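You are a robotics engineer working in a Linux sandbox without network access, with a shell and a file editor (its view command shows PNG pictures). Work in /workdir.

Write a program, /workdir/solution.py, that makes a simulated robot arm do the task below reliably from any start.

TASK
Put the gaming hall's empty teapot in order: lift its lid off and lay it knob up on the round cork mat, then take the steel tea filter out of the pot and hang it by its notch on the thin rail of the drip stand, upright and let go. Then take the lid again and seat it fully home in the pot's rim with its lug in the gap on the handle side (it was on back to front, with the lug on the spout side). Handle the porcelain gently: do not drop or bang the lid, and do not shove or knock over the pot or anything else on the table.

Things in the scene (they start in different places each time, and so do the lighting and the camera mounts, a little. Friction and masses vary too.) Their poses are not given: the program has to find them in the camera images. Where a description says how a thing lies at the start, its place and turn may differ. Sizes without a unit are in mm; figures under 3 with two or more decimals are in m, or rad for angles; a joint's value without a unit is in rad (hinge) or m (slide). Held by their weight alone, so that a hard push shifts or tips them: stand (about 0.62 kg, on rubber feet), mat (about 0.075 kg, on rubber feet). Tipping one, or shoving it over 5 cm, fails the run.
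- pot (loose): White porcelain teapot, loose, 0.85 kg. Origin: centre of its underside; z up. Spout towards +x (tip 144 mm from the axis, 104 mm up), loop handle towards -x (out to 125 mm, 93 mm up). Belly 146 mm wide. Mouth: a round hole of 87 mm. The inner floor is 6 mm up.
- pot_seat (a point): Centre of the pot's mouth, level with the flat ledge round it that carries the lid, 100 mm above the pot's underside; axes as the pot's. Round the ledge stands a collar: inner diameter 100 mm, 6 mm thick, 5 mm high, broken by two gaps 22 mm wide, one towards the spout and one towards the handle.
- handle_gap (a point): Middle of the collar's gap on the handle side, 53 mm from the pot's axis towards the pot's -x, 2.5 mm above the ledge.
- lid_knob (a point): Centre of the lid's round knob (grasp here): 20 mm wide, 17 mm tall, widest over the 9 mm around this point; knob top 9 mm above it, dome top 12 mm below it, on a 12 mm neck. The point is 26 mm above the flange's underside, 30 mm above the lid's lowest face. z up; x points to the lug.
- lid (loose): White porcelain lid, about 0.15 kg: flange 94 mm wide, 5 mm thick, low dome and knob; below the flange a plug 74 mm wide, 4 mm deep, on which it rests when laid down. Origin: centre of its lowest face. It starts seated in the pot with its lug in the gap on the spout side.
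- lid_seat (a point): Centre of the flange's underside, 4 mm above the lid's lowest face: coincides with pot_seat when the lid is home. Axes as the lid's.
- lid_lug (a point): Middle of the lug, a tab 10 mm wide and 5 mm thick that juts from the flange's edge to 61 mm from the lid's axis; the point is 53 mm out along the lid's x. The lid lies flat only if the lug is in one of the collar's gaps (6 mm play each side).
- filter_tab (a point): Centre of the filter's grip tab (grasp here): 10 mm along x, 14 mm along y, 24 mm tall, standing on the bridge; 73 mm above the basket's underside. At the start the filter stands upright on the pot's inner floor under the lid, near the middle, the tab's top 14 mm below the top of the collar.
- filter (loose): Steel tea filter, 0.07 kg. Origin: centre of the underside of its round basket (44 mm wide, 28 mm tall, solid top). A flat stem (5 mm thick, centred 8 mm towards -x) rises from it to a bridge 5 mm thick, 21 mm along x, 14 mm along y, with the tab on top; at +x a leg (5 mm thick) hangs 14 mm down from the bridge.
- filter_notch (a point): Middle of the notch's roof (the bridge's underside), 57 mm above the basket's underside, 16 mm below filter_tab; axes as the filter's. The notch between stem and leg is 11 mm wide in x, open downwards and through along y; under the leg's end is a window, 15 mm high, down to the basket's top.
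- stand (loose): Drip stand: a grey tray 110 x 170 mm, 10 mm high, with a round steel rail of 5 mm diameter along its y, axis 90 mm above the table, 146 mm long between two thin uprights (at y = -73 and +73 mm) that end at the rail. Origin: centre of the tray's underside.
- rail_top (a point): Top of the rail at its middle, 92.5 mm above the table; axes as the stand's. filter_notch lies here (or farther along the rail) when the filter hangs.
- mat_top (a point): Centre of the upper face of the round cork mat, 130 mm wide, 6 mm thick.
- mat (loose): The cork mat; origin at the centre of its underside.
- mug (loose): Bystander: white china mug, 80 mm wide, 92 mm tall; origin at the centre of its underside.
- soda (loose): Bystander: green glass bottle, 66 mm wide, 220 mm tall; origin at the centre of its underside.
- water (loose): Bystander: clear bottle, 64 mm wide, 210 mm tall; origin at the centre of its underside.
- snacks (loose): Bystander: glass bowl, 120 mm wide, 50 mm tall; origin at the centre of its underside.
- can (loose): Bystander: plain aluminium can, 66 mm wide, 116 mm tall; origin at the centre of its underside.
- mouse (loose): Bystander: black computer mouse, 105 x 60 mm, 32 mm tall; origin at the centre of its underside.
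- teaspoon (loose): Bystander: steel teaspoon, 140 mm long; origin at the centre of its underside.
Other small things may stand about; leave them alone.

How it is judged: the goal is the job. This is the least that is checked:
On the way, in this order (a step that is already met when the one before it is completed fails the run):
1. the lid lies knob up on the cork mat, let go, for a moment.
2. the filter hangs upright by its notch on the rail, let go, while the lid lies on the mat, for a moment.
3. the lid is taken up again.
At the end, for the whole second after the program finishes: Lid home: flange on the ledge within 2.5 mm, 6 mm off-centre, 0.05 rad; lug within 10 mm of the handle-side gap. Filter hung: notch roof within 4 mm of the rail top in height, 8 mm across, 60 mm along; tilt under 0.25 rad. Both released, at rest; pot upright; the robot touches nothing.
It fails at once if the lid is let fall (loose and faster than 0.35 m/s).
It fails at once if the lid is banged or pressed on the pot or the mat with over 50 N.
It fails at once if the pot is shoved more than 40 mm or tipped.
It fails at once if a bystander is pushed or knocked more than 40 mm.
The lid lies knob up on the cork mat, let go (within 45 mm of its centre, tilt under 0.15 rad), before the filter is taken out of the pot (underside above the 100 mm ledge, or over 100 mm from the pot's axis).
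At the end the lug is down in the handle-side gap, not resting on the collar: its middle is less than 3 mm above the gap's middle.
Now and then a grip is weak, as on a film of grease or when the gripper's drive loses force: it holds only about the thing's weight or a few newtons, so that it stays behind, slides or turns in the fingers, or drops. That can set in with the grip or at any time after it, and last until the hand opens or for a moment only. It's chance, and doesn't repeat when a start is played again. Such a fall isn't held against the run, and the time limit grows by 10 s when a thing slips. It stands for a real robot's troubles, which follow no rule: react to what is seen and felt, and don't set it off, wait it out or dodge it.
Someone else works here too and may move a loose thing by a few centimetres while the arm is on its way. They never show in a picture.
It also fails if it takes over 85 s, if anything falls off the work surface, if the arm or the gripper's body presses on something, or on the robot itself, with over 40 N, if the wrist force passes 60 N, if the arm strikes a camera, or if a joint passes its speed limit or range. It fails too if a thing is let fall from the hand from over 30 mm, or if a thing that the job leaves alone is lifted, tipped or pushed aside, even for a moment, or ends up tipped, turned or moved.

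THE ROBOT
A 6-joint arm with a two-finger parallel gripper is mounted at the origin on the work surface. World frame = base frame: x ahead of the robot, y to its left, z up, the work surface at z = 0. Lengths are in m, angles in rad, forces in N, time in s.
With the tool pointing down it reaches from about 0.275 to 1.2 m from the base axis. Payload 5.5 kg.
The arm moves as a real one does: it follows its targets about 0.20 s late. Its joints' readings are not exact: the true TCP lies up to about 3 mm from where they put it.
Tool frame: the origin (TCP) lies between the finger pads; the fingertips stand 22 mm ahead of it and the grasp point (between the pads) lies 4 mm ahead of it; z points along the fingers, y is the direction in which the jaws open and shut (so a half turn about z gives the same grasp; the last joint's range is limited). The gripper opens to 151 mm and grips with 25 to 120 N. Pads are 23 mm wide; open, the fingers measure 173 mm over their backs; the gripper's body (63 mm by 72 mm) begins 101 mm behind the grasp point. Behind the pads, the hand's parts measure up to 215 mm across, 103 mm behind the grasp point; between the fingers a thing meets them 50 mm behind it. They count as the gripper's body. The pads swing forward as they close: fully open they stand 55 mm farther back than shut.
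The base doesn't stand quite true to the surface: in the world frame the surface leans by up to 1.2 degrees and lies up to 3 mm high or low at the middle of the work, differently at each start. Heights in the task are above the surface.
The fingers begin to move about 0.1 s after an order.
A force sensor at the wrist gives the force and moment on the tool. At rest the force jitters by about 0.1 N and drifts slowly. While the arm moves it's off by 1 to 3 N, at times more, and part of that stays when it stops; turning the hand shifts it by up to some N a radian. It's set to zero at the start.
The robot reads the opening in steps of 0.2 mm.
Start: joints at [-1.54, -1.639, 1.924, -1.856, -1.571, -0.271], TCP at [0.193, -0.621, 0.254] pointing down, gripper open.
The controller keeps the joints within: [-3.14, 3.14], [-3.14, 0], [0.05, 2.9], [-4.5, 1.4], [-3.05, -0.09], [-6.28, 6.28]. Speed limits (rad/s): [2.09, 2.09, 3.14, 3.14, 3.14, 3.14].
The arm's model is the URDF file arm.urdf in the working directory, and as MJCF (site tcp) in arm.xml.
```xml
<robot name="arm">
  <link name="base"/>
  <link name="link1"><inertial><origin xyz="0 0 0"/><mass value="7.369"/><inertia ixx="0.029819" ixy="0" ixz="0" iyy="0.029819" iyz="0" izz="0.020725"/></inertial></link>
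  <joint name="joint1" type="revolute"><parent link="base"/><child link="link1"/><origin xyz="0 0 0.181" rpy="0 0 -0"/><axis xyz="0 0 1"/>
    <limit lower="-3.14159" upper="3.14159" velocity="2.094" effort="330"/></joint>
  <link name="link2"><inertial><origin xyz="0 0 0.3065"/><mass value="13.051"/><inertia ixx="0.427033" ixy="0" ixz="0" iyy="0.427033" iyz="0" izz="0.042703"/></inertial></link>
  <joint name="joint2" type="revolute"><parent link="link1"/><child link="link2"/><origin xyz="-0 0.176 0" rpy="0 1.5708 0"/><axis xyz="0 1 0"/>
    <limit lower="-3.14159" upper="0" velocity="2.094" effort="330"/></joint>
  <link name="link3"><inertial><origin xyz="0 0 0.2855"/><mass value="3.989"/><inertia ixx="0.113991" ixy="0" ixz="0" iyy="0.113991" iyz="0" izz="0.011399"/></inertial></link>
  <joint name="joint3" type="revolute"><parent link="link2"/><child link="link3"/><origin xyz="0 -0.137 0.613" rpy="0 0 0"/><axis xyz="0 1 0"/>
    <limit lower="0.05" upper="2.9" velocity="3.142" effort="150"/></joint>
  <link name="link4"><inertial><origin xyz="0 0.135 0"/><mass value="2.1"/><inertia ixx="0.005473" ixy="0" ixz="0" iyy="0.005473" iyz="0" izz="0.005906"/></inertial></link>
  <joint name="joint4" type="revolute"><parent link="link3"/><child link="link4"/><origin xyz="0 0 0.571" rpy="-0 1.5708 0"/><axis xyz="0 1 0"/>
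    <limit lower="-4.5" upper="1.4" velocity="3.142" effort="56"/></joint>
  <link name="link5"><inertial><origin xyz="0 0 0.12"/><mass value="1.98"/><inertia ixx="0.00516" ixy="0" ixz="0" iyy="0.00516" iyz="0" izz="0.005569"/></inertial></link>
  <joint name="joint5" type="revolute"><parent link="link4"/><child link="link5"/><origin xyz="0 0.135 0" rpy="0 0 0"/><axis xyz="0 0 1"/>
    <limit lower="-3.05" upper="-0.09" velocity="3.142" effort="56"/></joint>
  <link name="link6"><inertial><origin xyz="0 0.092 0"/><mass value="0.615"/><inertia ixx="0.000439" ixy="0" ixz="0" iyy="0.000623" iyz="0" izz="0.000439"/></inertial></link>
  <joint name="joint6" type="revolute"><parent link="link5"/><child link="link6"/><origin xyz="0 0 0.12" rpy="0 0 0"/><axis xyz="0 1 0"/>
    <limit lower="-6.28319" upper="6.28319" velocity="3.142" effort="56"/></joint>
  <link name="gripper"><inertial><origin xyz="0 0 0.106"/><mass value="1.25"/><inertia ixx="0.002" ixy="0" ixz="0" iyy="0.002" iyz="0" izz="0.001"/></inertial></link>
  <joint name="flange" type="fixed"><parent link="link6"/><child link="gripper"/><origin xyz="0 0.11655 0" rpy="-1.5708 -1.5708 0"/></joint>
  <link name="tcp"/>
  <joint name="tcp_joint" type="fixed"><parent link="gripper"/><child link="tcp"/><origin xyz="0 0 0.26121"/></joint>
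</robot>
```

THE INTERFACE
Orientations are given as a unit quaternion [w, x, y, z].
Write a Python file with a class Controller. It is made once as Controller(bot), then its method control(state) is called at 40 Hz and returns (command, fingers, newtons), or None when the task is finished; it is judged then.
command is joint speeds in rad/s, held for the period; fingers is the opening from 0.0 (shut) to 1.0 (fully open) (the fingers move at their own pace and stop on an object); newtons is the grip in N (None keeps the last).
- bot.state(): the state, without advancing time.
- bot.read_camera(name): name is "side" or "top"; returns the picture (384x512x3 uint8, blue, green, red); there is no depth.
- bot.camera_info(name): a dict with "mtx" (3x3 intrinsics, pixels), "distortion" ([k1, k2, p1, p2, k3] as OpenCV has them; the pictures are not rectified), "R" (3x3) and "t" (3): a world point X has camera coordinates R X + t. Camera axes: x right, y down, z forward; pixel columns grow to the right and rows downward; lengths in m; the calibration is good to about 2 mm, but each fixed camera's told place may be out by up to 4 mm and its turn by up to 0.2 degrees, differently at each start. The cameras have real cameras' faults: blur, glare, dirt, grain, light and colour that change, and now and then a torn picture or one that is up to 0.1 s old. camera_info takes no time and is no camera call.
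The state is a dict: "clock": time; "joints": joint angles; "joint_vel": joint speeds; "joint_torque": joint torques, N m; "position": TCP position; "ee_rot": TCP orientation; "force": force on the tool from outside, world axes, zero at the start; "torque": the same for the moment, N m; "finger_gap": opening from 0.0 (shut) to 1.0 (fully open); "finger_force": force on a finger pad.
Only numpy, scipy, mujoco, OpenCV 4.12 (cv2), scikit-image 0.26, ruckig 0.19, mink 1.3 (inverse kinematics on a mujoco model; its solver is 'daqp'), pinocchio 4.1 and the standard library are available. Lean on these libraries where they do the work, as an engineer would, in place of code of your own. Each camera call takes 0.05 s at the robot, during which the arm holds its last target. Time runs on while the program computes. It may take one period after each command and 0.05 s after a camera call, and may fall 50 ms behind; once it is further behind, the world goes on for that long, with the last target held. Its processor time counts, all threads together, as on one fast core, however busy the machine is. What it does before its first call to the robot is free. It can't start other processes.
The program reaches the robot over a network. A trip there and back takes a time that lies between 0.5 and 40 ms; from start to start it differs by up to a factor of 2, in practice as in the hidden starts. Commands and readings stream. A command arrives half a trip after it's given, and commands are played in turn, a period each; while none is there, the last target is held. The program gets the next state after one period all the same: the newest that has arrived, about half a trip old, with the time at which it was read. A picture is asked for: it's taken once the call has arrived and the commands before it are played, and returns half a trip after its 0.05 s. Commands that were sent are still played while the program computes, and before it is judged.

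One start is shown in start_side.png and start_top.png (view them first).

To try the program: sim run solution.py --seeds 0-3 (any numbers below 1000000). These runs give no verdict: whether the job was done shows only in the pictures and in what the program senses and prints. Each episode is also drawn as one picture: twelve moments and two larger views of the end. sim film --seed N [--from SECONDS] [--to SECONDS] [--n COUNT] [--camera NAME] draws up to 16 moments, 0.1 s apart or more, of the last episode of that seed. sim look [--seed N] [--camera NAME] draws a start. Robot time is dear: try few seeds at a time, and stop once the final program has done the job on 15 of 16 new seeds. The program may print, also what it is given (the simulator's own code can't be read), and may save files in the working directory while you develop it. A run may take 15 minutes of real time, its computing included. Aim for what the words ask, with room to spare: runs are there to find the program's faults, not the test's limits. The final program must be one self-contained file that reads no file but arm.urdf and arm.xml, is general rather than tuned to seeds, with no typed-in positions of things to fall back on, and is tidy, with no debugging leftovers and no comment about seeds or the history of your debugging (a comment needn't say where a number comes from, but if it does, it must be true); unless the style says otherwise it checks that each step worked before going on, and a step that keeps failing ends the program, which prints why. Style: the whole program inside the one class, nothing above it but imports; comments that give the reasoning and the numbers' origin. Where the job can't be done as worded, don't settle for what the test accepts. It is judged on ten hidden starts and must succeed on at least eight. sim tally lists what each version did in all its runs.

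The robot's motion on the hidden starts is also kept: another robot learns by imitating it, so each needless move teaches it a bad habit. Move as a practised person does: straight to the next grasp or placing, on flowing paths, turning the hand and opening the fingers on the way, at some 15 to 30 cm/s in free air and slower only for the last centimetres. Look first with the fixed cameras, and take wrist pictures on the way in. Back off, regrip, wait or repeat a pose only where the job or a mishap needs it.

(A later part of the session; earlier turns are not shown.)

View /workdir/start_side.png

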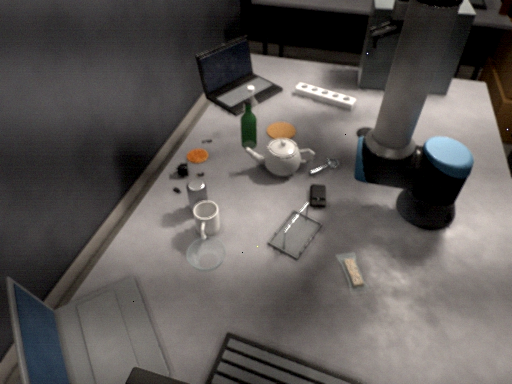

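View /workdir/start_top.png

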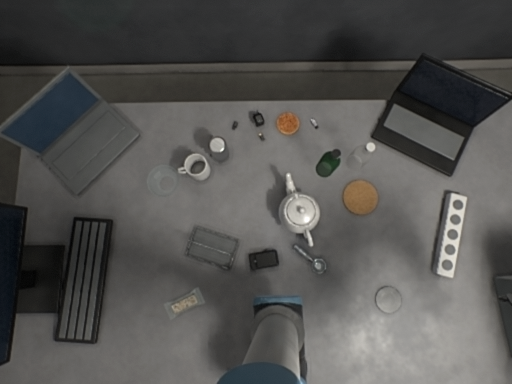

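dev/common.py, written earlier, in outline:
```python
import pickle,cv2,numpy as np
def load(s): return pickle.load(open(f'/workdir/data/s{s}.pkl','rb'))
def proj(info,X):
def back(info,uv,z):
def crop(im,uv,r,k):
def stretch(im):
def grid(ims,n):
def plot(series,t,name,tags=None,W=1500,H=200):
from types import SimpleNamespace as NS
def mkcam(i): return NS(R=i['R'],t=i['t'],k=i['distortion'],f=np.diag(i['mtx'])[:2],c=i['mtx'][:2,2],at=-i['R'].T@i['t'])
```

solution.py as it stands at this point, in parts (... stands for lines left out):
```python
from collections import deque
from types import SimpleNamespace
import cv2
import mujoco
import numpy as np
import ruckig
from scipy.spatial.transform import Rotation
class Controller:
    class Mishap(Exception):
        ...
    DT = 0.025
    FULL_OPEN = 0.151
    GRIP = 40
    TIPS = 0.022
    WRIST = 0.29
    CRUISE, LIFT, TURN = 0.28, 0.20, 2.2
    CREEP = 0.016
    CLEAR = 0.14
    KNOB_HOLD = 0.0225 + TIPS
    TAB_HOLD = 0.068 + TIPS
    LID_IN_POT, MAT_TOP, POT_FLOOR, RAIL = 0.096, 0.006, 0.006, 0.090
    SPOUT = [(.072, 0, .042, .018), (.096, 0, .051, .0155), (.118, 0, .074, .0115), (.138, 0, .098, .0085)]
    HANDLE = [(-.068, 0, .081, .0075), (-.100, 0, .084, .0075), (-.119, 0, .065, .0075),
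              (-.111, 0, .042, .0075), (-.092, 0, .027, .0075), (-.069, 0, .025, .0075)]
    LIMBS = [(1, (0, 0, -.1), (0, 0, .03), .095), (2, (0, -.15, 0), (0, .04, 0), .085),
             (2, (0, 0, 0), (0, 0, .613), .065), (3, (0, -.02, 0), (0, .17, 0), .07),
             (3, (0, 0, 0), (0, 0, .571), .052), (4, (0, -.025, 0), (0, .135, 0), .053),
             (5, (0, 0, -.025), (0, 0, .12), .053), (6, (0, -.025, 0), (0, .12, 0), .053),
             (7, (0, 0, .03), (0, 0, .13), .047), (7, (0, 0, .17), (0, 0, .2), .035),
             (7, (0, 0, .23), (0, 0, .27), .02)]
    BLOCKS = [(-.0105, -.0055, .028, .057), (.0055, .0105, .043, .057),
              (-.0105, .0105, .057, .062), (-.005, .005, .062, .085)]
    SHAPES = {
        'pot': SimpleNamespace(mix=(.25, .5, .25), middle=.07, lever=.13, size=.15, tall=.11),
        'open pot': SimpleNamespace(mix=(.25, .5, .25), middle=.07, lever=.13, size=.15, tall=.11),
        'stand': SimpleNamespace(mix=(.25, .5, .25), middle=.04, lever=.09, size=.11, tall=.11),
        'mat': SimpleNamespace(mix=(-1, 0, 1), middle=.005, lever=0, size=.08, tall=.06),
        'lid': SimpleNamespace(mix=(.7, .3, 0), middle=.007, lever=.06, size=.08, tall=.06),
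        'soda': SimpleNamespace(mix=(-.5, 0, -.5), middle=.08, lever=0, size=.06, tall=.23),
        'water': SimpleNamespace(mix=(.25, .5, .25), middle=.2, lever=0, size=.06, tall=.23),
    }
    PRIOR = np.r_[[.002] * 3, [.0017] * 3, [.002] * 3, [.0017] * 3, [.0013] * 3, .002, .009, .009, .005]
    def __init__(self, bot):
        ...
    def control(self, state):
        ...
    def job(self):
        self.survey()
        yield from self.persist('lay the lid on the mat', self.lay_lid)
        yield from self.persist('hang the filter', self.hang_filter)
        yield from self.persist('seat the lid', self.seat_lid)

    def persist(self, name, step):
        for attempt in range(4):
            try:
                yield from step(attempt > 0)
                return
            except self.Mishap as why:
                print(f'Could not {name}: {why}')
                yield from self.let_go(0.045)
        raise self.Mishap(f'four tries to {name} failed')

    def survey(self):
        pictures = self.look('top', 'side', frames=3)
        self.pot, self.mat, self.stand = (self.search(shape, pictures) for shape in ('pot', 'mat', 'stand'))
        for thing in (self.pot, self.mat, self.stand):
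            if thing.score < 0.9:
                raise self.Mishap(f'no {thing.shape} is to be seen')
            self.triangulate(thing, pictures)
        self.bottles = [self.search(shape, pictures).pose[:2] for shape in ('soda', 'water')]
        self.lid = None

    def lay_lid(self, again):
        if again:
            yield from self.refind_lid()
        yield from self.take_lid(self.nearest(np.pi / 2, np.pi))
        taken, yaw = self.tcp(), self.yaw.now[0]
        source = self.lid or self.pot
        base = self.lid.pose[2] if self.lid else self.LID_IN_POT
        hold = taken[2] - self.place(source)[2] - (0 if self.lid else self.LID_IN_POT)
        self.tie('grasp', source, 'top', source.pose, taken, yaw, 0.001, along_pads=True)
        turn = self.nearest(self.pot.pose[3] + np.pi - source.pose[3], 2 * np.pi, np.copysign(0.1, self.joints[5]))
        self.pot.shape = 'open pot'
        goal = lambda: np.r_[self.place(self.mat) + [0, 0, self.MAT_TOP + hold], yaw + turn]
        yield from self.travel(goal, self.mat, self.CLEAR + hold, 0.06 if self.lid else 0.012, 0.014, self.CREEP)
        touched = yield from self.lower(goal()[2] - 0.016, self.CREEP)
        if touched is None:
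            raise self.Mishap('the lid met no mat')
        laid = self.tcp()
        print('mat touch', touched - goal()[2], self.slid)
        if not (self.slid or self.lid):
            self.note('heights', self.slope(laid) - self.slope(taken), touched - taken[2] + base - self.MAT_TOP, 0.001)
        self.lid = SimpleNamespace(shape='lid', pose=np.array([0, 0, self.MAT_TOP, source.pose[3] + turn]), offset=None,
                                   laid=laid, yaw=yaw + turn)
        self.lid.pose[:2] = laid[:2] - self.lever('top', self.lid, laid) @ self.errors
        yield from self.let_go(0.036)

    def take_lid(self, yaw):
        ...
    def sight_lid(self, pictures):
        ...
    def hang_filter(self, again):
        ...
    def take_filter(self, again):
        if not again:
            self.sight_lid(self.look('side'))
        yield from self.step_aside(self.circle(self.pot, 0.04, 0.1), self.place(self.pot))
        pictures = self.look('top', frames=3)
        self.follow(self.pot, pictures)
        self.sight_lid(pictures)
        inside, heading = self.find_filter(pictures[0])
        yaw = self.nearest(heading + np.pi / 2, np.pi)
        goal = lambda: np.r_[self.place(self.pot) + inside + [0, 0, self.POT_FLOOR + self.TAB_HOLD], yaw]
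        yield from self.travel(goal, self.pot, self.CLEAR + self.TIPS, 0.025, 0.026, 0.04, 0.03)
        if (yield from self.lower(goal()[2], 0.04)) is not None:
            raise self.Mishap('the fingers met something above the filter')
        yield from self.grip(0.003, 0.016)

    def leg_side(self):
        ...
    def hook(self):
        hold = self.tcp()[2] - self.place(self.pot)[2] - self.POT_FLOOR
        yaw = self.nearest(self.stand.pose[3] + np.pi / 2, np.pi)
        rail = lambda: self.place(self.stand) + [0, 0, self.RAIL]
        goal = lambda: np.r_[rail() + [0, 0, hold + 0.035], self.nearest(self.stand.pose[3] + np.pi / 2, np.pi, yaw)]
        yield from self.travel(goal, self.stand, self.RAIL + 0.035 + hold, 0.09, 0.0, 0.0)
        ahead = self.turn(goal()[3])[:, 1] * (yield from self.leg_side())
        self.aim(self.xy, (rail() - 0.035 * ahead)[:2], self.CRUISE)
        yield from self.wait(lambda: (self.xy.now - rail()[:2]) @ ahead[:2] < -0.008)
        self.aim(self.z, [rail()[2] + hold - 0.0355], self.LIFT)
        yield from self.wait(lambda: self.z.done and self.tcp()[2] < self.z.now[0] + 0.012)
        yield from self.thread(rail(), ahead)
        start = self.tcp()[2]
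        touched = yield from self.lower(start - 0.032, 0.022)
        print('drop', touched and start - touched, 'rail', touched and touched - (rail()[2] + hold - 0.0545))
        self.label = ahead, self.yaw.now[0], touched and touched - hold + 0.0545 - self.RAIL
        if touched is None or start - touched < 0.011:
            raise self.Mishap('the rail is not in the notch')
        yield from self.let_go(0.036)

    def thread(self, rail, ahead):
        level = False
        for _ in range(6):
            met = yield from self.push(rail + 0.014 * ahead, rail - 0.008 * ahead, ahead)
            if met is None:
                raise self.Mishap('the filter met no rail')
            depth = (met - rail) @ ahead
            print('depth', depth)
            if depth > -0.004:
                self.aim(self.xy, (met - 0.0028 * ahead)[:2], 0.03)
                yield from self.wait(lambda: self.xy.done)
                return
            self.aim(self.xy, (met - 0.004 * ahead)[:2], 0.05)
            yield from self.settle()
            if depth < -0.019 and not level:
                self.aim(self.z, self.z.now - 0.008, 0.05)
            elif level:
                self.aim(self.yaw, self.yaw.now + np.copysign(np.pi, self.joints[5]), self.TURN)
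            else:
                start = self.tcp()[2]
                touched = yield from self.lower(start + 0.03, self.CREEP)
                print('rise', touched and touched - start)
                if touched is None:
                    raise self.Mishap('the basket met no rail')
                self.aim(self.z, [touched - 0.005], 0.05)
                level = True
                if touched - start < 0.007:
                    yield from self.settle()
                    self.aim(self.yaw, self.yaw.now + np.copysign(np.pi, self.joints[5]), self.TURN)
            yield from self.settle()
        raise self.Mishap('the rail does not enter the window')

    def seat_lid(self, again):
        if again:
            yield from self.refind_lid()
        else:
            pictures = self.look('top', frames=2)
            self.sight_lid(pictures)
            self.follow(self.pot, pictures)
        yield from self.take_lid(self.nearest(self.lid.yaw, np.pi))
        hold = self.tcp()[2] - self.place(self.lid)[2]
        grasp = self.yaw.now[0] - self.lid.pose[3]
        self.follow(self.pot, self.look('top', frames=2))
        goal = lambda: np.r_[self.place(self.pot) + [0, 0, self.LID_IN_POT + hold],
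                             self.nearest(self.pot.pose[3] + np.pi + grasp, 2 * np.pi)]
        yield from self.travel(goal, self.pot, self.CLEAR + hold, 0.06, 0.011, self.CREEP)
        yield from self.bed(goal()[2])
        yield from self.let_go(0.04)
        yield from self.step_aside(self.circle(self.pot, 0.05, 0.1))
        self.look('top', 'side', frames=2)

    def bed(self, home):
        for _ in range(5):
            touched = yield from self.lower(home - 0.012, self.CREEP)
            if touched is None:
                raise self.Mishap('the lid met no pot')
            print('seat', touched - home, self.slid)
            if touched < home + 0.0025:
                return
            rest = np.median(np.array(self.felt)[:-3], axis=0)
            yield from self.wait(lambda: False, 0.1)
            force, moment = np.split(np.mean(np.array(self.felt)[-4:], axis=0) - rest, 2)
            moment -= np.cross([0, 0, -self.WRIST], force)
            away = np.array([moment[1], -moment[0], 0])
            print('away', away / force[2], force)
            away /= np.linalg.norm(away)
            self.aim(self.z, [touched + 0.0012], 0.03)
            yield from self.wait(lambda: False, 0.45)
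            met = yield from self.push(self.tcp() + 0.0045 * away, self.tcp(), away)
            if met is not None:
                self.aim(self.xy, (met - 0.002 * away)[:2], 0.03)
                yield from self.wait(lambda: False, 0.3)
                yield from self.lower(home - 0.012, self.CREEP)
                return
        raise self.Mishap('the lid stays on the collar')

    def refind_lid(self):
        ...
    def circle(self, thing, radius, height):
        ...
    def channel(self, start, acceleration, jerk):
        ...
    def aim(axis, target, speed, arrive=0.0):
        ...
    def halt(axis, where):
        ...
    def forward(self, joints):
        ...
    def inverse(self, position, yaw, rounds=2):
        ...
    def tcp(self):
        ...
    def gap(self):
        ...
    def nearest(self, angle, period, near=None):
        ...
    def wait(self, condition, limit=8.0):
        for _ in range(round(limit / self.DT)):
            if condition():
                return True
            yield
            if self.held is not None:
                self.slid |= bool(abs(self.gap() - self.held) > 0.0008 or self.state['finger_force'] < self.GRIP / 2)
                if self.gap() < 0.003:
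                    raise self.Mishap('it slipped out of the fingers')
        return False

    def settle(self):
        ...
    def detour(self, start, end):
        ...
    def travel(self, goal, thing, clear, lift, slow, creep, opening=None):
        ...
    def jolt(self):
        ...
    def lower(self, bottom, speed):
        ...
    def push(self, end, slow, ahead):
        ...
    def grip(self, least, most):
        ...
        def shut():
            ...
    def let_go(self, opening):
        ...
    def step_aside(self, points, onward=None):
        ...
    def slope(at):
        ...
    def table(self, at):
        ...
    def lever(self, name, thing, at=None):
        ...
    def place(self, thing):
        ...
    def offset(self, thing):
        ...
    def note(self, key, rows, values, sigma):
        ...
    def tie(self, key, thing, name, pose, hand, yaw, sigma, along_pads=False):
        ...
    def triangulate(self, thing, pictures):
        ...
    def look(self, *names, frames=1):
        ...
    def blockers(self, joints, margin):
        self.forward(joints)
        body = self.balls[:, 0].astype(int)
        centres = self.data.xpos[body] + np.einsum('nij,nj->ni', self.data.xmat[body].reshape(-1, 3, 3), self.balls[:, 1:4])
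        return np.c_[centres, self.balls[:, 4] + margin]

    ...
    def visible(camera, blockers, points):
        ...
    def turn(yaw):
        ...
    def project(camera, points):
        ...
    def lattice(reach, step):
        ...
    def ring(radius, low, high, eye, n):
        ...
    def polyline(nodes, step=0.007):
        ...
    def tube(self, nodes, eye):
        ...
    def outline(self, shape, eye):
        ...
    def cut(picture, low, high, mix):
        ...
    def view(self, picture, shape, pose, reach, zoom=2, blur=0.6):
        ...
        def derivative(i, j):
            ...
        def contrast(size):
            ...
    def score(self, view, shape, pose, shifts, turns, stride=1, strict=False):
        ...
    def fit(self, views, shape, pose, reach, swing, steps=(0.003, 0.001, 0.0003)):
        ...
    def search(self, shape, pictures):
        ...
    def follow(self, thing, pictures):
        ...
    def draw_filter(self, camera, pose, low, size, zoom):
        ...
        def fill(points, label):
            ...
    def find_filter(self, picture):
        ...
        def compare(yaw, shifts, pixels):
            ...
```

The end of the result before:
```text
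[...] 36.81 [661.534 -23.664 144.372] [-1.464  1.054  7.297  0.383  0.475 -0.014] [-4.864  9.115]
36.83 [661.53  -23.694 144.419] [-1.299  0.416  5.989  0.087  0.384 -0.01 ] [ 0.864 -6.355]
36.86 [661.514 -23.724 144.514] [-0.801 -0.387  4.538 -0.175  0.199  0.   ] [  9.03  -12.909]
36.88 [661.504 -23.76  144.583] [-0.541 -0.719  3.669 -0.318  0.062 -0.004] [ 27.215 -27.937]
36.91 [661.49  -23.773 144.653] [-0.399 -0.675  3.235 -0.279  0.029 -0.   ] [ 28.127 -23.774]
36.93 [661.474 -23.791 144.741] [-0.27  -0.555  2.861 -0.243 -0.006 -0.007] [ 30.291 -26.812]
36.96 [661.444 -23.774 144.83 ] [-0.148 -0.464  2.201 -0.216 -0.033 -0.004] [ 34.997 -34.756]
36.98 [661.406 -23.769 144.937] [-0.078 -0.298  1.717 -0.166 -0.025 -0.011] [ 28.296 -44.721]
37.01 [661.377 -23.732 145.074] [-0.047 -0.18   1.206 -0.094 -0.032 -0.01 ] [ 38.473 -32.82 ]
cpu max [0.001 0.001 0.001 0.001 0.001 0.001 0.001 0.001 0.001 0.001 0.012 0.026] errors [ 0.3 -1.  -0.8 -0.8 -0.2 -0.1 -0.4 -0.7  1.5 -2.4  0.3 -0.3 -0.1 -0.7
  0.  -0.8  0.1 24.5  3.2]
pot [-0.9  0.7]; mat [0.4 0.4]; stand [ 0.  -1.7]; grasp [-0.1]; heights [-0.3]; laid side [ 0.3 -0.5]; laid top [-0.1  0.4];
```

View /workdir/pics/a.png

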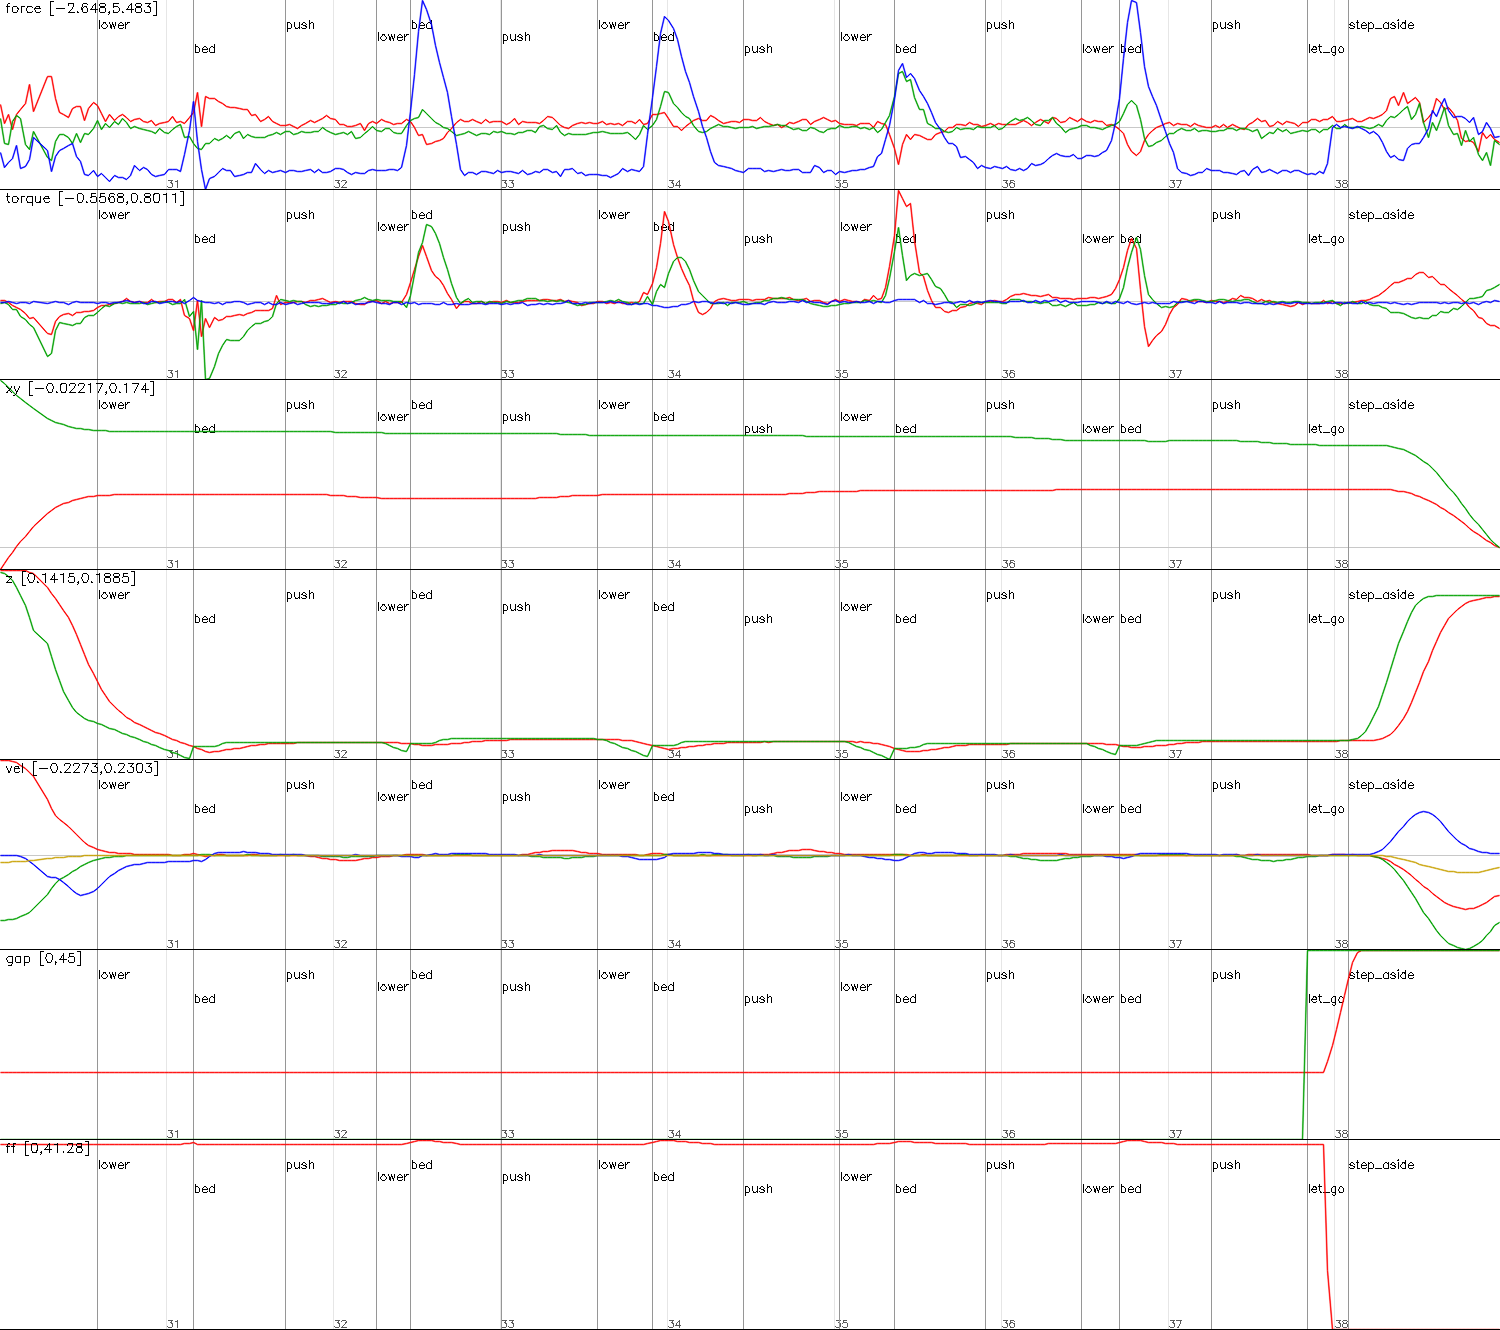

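```bash
cd /workdir; cat >> dev/common.py <<'E'
def offline(s):
    import sys; sys.path.insert(0,'/workdir')
    from solution import Controller
    D=pickle.load(open(f'/workdir/logs/r{s}.pkl','rb'))
    class B:
        def state(_): return D['log'][0]
        def camera_info(_,n): return D['info'][n]
    C=Controller(B()); C.errors=D['errors']; C.facts=dict(D['facts'])
    for k,v in D['things'].items(): setattr(C,k,NS(**v))
    return C,D
def pic(C,ps): return NS(camera=C.cameras[ps[0][1]],frames=[p[3] for p in ps],blockers=C.blockers(ps[0][2]['joints'],.003))
np.set_printoptions(suppress=True,precision=3,linewidth=200)
E
cat > dev/p5.py <<'E'
from common import *
import sys
o=[]
for s in sys.argv[1:]:
    C,D=offline(s); L=D['log']; P=pic(C,[p for p in D['pics'] if p[1]=='top'][-3:])
    g=C.pot.pose+[0,0,.096,np.pi]; q,sc,_=C.fit([C.view(P,'lid',g,.02)],'lid',g,.012,.2)
    G=[l for l in L if l['tag']=='seat_lid.take_lid.grip'][-1]; R=[l for l in L if l['tag']=='seat_lid.let_go']
    if not R: continue
    G1=[l for l in L if l['tag']=='lay_lid.take_lid.grip'][-1]
    print(s,'lid-pot',((q-g)*1e3).round(1),round(sc,2),'yaw 2nd-release',round(G['x'][3]-C.lid.yaw,2),'hand-place',((R[-1]['position']-C.place(C.pot))*1e3).round(1),'g1-place',((G1['position']-C.place(C.pot))*1e3).round(1)[:2],'mat',C.lid.pose[:2])
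    c=C.project(P.camera,g[:3]+[0,0,.009]); im=stretch(crop(np.mean(P.frames,0).astype(np.float32),c,20,9.6))
    for p in (C.project(P.camera,C.ring(.05,.009,.009,np.zeros(3),48)[0]+g[:3])-c+20)*9.6: cv2.circle(im,(round(p[0]),round(p[1])),1,(0,0,255),-1)
    o.append(im)
cv2.imwrite('pics/b.png',grid(o,4))
E
python dev/p5.py 0 1 2 4 6 7 8
```

View /workdir/pics/b.png

```text
0 lid-pot [  8.7 -11.7   0.   38.3] 0.78 yaw 2nd-release -3.14 hand-place [  0.    0.  141.3] g1-place [2.1 2.8] mat [ 0.539 -0.355]
1 lid-pot [   2.   -12.3    0.  -200. ] 0.8 yaw 2nd-release 0.0 hand-place [  0.1  -0.  140.9] g1-place [-1.   5.9] mat [0.498 0.385]
2 lid-pot [ -7.7 -10.    0.   88.3] 0.62 yaw 2nd-release -3.14 hand-place [ -0.    0.  140.3] g1-place [3.2 4.9] mat [ 0.414 -0.389]
4 lid-pot [  3.7  11.    0.  195. ] 0.6 yaw 2nd-release -3.14 hand-place [  4.4   0.5 140.8] g1-place [ 1.2 -0.1] mat [0.525 0.425]
6 lid-pot [  13.7    6.     0.  -133.3] 0.57 yaw 2nd-release -3.14 hand-place [  0.1  -0.  140.9] g1-place [ 1.6 -1.4] mat [ 0.371 -0.279]
7 lid-pot [   0.   -11.4    0.  -223.3] 0.62 yaw 2nd-release -3.14 hand-place [  2.6  -1.3 143.6] g1-place [1.7 0.1] mat [0.571 0.223]
8 lid-pot [  2.7  10.3   0.  200. ] 0.8 yaw 2nd-release -3.14 hand-place [  0.1  -0.  140.3] g1-place [ 0.7 -3.3] mat [0.469 0.199]
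```

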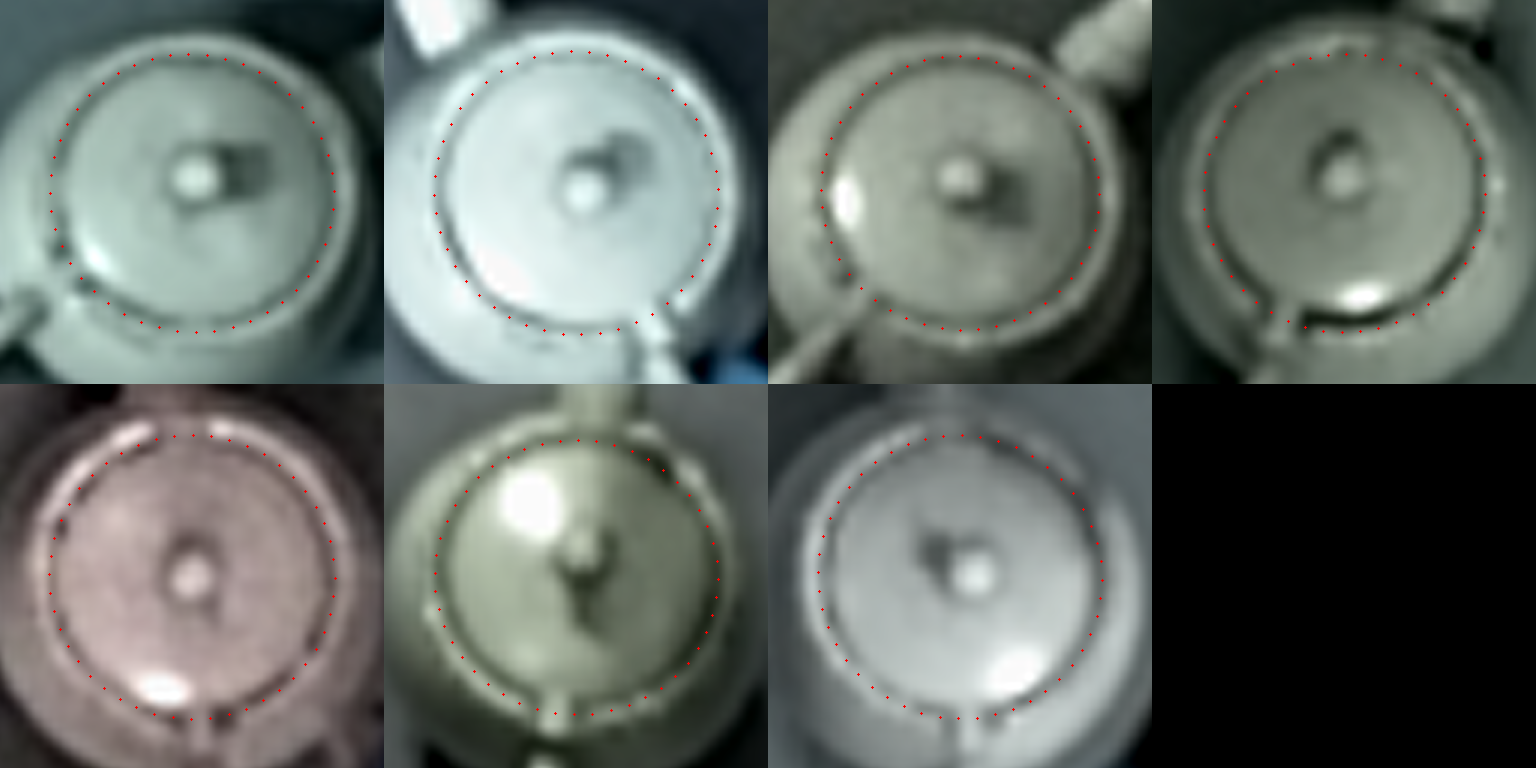

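```bash
cd /workdir; cat > dev/t6.py <<'E'
from common import *
import sys,itertools
data=[]
Ls=[]
for s in sys.argv[1:]:
    C,D=offline(s); P=[pic(C,[p for p in D['pics'][:6] if p[1]==c]) for c in('top','side')]
    data.append((s,C,P,D['label'][2]-C.place(C.pot)[2],dict(C.facts),C.stand.pose.copy()))
    W=np.array([np.r_[l['force'],l['torque']] for l in D['log'] if 'thread' in l['tag']]); W-=np.median(W,0); k=np.hypot(W[:,3],W[:,4])>.4; k&=abs(W[:,2])<1.5
    Ls.append((W[k,1]@W[k,3]-W[k,0]@W[k,4])/(W[k,:2]**2).sum())
print('lever',np.array(Ls))
base=type(C).outline
def run(zs,zt,w=.083):
    def outline(self,shape,eye):
        parts=base(self,shape,eye)
        if shape=='stand':
            for k,p,t in parts[:4]: p[:,2]=zs if eye[2]<.85 else zt; p[:,1]*=w/.083
        return parts
    type(C).outline=outline; r=[]
    for s,c,P,true,f,p0 in data:
        c.facts=dict(f); c.stand.pose=c.fit([c.view(P[0],'stand',p0,.012)],'stand',p0,.006,.05)[0]; c.triangulate(c.stand,P)
        r.append(true-(c.place(c.stand)[2]-c.place(c.pot)[2]))
    r=np.array(r)*1e3; print(zs,zt,w,r.round(1),r.mean().round(1),r.std().round(1))
print([round(d[5][1],2) for d in data])
for zs in(.006,.003,0,-.003):
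    for w in (.083,.085): run(zs,.006,w)
run(0,0);
E
python dev/t6.py 2 4 5 6 7 8 9 10
```

```text
lever [0.427 0.397 0.495 0.422 0.414 0.479 0.418 0.433]
[np.float64(0.22), np.float64(-0.32), np.float64(-0.18), np.float64(0.31), np.float64(-0.27), np.float64(-0.34), np.float64(0.35), np.float64(-0.19)]
0.006 0.006 0.083 [ 6.5  2.7  2.2  5.  -0.9  3.5  4.6  3.9] 3.4 2.1
0.006 0.006 0.085 [6.  2.8 2.  4.8 0.1 3.6 3.7 4.3] 3.4 1.7
0.003 0.006 0.083 [ 4.9  1.8  0.3  4.1 -2.8  2.2  3.7  3.3] 2.2 2.3
0.003 0.006 0.085 [ 5.   1.8  0.4  3.5 -1.9  1.7  3.2  4. ] 2.2 2.1
0 0.006 0.083 [ 3.9  1.  -1.2  2.8 -4.6  0.2  3.1  2.4] 0.9 2.6
0 0.006 0.085 [ 3.4  1.  -1.   2.5 -3.7 -0.2  2.6  3.3] 1.0 2.3
-0.003 0.006 0.083 [ 2.4  0.3 -2.8  1.8 -6.  -1.2  2.3  1.5] -0.2 2.8
-0.003 0.006 0.085 [ 2.4  0.2 -2.9  1.  -4.9 -1.3  1.6  2.4] -0.2 2.5
0 0 0.083 [ 3.2  1.4 -0.7  2.4 -4.   0.9  2.7  3. ] 1.1 2.3
```

```bash
cd /workdir; cat > dev/t7.py <<'E'
from common import *
import sys
data=[]
for s in sys.argv[1:]:
    C,D=offline(s); data.append((s,C,D['label'][2]-C.place(C.pot)[2],dict(C.facts)))
    print(s,'pot',C.pot.pose[:2],'mat',C.lid.pose[:2],'stand',C.stand.pose[:2],'true diff',round(data[-1][2]*1e3,1),'mat diff',round(C.facts['heights'][0,-1],1),'dy',[round(t.offset[1]*1e3,1) for t in(C.pot,C.mat,C.stand)])
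for w in(1,.5,.25,.01):
  for wp in(1,.01):
    r=[]
    for s,c,true,f in data:
        c.facts=dict(f); c.facts['stand']=f['stand']*w;c.facts['pot']=f['pot']*wp; c.note('x',np.zeros(19),0,1); r.append(true-(c.place(c.stand)[2]-c.place(c.pot)[2]))
    r=np.array(r)*1e3; print(w,wp,r.round(1),r.mean().round(1),r.std().round(1))
E
python dev/t7.py 2 4 5 6 7 8 9 10
```

```text
2 pot [ 0.639 -0.037] mat [ 0.414 -0.389] stand [0.452 0.221] true diff 3.6 mat diff -4.8 dy [np.float64(5.3), np.float64(15.0), np.float64(11.0)]
4 pot [0.566 0.112] mat [0.525 0.425] stand [ 0.451 -0.319] true diff 2.9 mat diff 0.1 dy [np.float64(1.4), np.float64(1.0), np.float64(0.3)]
5 pot [ 0.656 -0.011] mat [0.405 0.16 ] stand [ 0.411 -0.179] true diff -1.9 mat diff 4.3 dy [np.float64(4.0), np.float64(1.0), np.float64(14.0)]
6 pot [ 0.562 -0.008] mat [ 0.371 -0.279] stand [0.475 0.307] true diff 2.8 mat diff 3.1 dy [np.float64(-2.7), np.float64(-4.0), np.float64(2.3)]
7 pot [0.661 0.002] mat [0.571 0.223] stand [ 0.482 -0.267] true diff -5.8 mat diff 3.7 dy [np.float64(-2.7), np.float64(-2.3), np.float64(7.7)]
8 pot [ 0.56  -0.042] mat [0.469 0.199] stand [ 0.353 -0.34 ] true diff 2.4 mat diff 0.9 dy [np.float64(-12.0), np.float64(-6.3), np.float64(-8.0)]
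9 pot [0.53  0.051] mat [ 0.459 -0.246] stand [0.429 0.353] true diff -0.6 mat diff 4.5 dy [np.float64(5.7), np.float64(7.4), np.float64(14.4)]
10 pot [ 0.663 -0.008] mat [0.398 0.399] stand [ 0.57  -0.188] true diff -0.2 mat diff 8.1 dy [np.float64(6.6), np.float64(-0.7), np.float64(18.7)]
1 1 [ 6.5  2.7  2.2  5.  -0.9  3.5  4.6  3.9] 3.4 2.1
1 0.01 [ 5.3  2.7  1.8  4.8 -1.3  2.8  4.3  3.3] 3.0 2.0
0.5 1 [ 4.2  2.8 -0.4  4.9 -1.7  3.3  3.4  2.4] 2.4 2.1
0.5 0.01 [ 3.6  2.8 -0.5  4.8 -1.9  3.   3.7  2.4] 2.2 2.1
0.25 1 [ 2.7  2.9 -2.2  4.7 -2.7  3.1  2.5  1.6] 1.6 2.4
0.25 0.01 [ 2.2  2.9 -2.2  4.7 -2.7  3.2  3.   1.6] 1.6 2.5
0.01 1 [ 1.6  3.  -3.6  4.6 -3.7  3.   1.7  0.9] 0.9 2.8
0.01 0.01 [ 1.3  2.9 -3.6  4.7 -3.5  3.3  2.6  1. ] 1.1 2.9
```

```bash
cd /workdir; cp solution.py dev/v1.py; cat > solution.py <<'E'
from collections import deque
from types import SimpleNamespace

import cv2
import mujoco
import numpy as np
import ruckig
from scipy.spatial.transform import Rotation


class Controller:
    """Lid onto the mat, filter onto the rail, lid back into the pot with its lug at the handle.

    Seeing: each thing is a set of 3-D outlines that is matched to the edges in the pictures. A thing's pose
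    (x, y, height over the table, yaw) is kept as the top camera sees it.
    Calibrating: cameras, table and arm disagree by up to a centimetre, but collar and notch leave 3 mm. So these
    errors are estimated from what the job shows anyway: things seen by both cameras, the height at which the lid
    meets the mat, and where the hand took and left the lid.
    Moving: the job is a generator that yields once a period and sets targets for three jerk-limited channels
    (xy, z, yaw), whose moves overlap into arcs. Every placing ends by feel. The hand always points down.
    """

    class Mishap(Exception):
        """A step did not work. The message says why."""

    DT = 0.025
    FULL_OPEN = 0.151
    GRIP = 40                       # N; enough to keep the lid from swivelling on its knob
    JOINT_SPEED = np.array([1.8, 1.8, 2.8, 2.8, 2.8, 2.8])      # under 90 % of the limits
    CRUISE, LIFT, TURN = 0.28, 0.20, 2.2                        # m/s across, m/s up and down, rad/s
    CREEP = 0.016                   # m/s; a touch was measured to build up about 1 N per mm/s before the arm stops
    CLEAR = 0.14                    # carrying height: over the can (116 mm) and the knob on the pot (135 mm)
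    WRIST = 0.378                   # from the TCP up to link 6, about which the measured moments fit the forces

    # Heights from the task's description.
    TIPS = 0.022
    LID_IN_POT, MAT_TOP, POT_FLOOR, RAIL = 0.096, 0.006, 0.006, 0.090
    KNOB_HOLD = 0.0225 + TIPS       # TCP over the lid's underside: tips 4.5 mm over the dome, pads on the widest part
    TAB_HOLD = 0.068 + TIPS         # TCP over the filter's underside: tips 6 mm over the bridge
    WINDOW = 0.0355                 # middle of the filter's window, which reaches from 28 to 43 mm
    RAIL_BIAS = 0.003               # by touch, the rail lies this much higher on average than the cameras put it

    # Axis nodes (x, y, z, radius) of spout and handle, fitted to pictures of the pot.
    SPOUT = [(.072, 0, .042, .018), (.096, 0, .051, .0155), (.118, 0, .074, .0115), (.138, 0, .098, .0085)]
    HANDLE = [(-.068, 0, .081, .0075), (-.100, 0, .084, .0075), (-.119, 0, .065, .0075),
              (-.111, 0, .042, .0075), (-.092, 0, .027, .0075), (-.069, 0, .025, .0075)]
    # The filter's stem, leg, bridge and tab as (x from, x to, z from, z to); all are drawn 14 mm deep.
    BLOCKS = [(-.0105, -.0055, .028, .057), (.0055, .0105, .043, .057),
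              (-.0105, .0105, .057, .062), (-.005, .005, .062, .085)]
    # Capsules (body, from, to, radius) that cover the arm in the pictures, to tell what it hides.
    LIMBS = [(1, (0, 0, -.1), (0, 0, .03), .095), (2, (0, -.15, 0), (0, .04, 0), .085),
             (2, (0, 0, 0), (0, 0, .613), .065), (3, (0, -.02, 0), (0, .17, 0), .07),
             (3, (0, 0, 0), (0, 0, .571), .052), (4, (0, -.025, 0), (0, .135, 0), .053),
             (5, (0, 0, -.025), (0, 0, .12), .053), (6, (0, -.025, 0), (0, .12, 0), .053),
             (7, (0, 0, .03), (0, 0, .13), .047), (7, (0, 0, .17), (0, 0, .2), .035),
             (7, (0, 0, .23), (0, 0, .27), .02)]
    # mix: blue, green and red weights in which the shape stands out; middle: mean height of its outlines;
    # arm: radius of the parts that show its yaw; size, tall: the box to cut from a picture.
    GREY = (.25, .5, .25)
    SHAPES = {
        'pot': SimpleNamespace(mix=GREY, middle=.07, arm=.13, size=.15, tall=.11),
        'open pot': SimpleNamespace(mix=GREY, middle=.07, arm=.13, size=.15, tall=.11),
        'seam': SimpleNamespace(mix=GREY, middle=.1, arm=0, size=.15, tall=.11),
        'stand': SimpleNamespace(mix=GREY, middle=.04, arm=.09, size=.11, tall=.11),
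        'mat': SimpleNamespace(mix=(-1, 0, 1), middle=.005, arm=0, size=.08, tall=.06),
        'lid': SimpleNamespace(mix=(.7, .3, 0), middle=.007, arm=.06, size=.08, tall=.06),
        'stray lid': SimpleNamespace(mix=GREY, middle=.01, arm=.06, size=.08, tall=.06),
        'soda': SimpleNamespace(mix=(-.5, 0, -.5), middle=.08, arm=0, size=.06, tall=.23),
        'water': SimpleNamespace(mix=GREY, middle=.2, arm=0, size=.06, tall=.23),
    }
    # The unknown errors and their standard deviations, about half of the task's bounds: shift and turn of the top
    # camera (0-5) and the side camera (6-11), shift of the TCP (12-14), height and slopes of the table (15-17),
    # and how far along the pads the knob sat off their middle (18).
    PRIOR = np.r_[[.002] * 3, [.0017] * 3, [.002] * 3, [.0017] * 3, [.0013] * 3, .002, .009, .009, .005]

    def __init__(self, bot):
        cv2.setNumThreads(0)        # the time of all threads counts, so more of them gain nothing
        self.model = mujoco.MjModel.from_xml_path('arm.xml')
        self.data = mujoco.MjData(self.model)
        self.balls = np.array([(body, *point, radius) for body, a, b, radius in self.LIMBS for point in
                               np.linspace(a, b, int(1.2 * np.linalg.norm(np.subtract(a, b)) / radius) + 2)])
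        self.bot = bot
        self.cameras = {}
        for first, name in ((0, 'top'), (6, 'side')):
            info = bot.camera_info(name)
            R, t, K = (np.array(info[key], float) for key in ('R', 't', 'mtx'))
            self.cameras[name] = SimpleNamespace(name=name, first=first, R=R, t=t, at=-R.T @ t,
                                                 f=np.diag(K)[:2], c=K[:2, 2], k=info['distortion'])
        self.state = bot.state()
        self.joints = np.array(self.state['joints'], float)     # the target that the commands add up to
        position, axes = self.forward(self.joints)
        self.xy = self.channel(position[:2], 0.7, 5)
        self.z = self.channel(position[2:], 0.8, 7)
        self.yaw = self.channel([np.arctan2(axes[1, 0], axes[0, 0])], 6, 40)
        self.opening = self.FULL_OPEN
        self.felt = deque(maxlen=11)                            # the latest forces and moments
        self.facts, self.errors = {}, np.zeros(len(self.PRIOR))
        self.pot = self.mat = self.stand = None
        self.lid = None                                         # None as long as it sits in the pot as found
        self.bottles = []
        self.load = None                                        # what is known about the thing in the hand
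        self.lost_at = None                                     # where the hand was when a thing left it
        self.script = self.job()

    def control(self, state):
        self.state = state
        self.felt.append(np.r_[state['force'], state['torque']])
        try:
            next(self.script)
        except StopIteration:
            return None
        except self.Mishap as why:
            print(f'Stopped: {why}.')
            return None
        for axis in (self.xy, self.z, self.yaw):
            axis.done = axis.planner.update(axis.plan, axis.out) != ruckig.Result.Working
            axis.out.pass_to_input(axis.plan)
            axis.now = np.array(axis.out.new_position)
        speeds = (self.inverse(np.r_[self.xy.now, self.z.now], self.yaw.now[0]) - self.joints) / self.DT
        speeds /= max(1, np.max(abs(speeds) / self.JOINT_SPEED))
        self.joints += speeds * self.DT
        return speeds, self.opening / self.FULL_OPEN, self.GRIP

    # ------------------------------------------------------------------ the job

    def job(self):
        self.survey()
        yield from self.persist('lay the lid on the mat', self.lay_lid)
        yield from self.persist('hang the filter', self.hang_filter)
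        yield from self.persist('seat the lid', self.seat_lid)

    def persist(self, name, step):
        """Run a step, up to four times. What is in the hand after a mishap stays there for the next try."""
        for attempt in range(4):
            try:
                yield from step(attempt > 0)
                return
            except self.Mishap as why:
                print(f'Could not {name}: {why}.')
                self.brake()
        yield from self.settle()
        raise self.Mishap(f'four tries to {name} failed')

    def survey(self):
        pictures = self.look('top', 'side', frames=3)
        self.pot, self.mat, self.stand = (self.search(shape, pictures) for shape in ('pot', 'mat', 'stand'))
        for thing in (self.pot, self.mat, self.stand):
            if thing.score < 0.8:                               # true matches were seen to score 1.5 and more
                raise self.Mishap(f'no {thing.shape} is to be seen')
            self.triangulate(thing, pictures[1])
        self.pot.seam = self.seam(pictures[0])
        # The bottles are the only bystanders that reach above the carrying height.
        self.bottles = [self.search(shape, pictures).pose[:2] for shape in ('soda', 'water')]

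    def lay_lid(self, again):
        if self.load is None:
            if again:
                yield from self.refind_lid()
            # Jaws along x, in which both cameras measure well: the pads' width then takes up the larger error.
            yield from self.take_lid(self.nearest(np.pi / 2, np.pi))
        else:
            yield from self.review(self.mat)
        yield from self.put_lid_on_mat()

    def take_lid(self, yaw, meanwhile=None):
        thing, base = (self.lid, 0) if self.lid else (self.pot, self.LID_IN_POT)

        def goal():
            return np.r_[self.place(thing) + [0, 0, base + self.KNOB_HOLD], yaw]
        clear = max(self.CLEAR + self.TIPS, thing.pose[2] + base + self.KNOB_HOLD + 0.022)
        # 48 mm leaves 14 mm on each side of the knob. The last 18 mm, beside the knob, are guarded.
        yield from self.travel(goal, thing, clear, self.z.now[0] + 0.022, 0.018, 0.035, opening=0.048)
        yield from self.pick_up(goal()[2], 'knob', 0.012, 0.023, self.CLEAR + self.KNOB_HOLD, meanwhile)
        self.load.source = SimpleNamespace(shape=thing.shape, pose=thing.pose.copy())
        self.load.hold = self.load.at[2] - self.place(thing)[2] - base
        self.load.grasp = yaw - thing.pose[3]                   # as found, the lug points where the spout does

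    def put_lid_on_mat(self):
        """Lay the lid down with its lug the way it is to go back in.

        Making the half turn now reverses the knob's offset along the pads, so that the lid's place on the mat
        tells this offset apart from the cameras' error.
        """
        load, source = self.load, self.load.source
        from_pot = self.lid is None
        # Of two equal ways round, take the one that unwinds the last joint.
        yaw = self.nearest(self.pot.pose[3] + np.pi + load.grasp, 2 * np.pi,
                           self.yaw.now[0] + np.copysign(0.5, self.joints[5]))
        self.pot.shape = 'open pot'

        def goal():
            return np.r_[self.place(self.mat) + [0, 0, self.MAT_TOP + load.hold], yaw]
        yield from self.travel(goal, self.mat, self.CLEAR + load.hold, 0.07 + load.hold, 0.014, self.CREEP)
        touched = yield from self.feel(goal()[2] - 0.016, self.CREEP)
        if touched is None:
            raise self.Mishap('the lid met no mat')
        hand = np.r_[self.xy.now, yaw]
        self.lid = SimpleNamespace(shape='lid', pose=np.r_[hand[:2], self.MAT_TOP, yaw - load.grasp], offset=None,
                                   hand=hand if from_pot else None)
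        if from_pot:
            self.tie('taken', source, 'top', source.pose, np.r_[load.at[:2], load.yaw], 0.001, only_along_pads=True)
            if not load.slid:
                self.note('heights', self.slope(hand) - self.slope(load.at),
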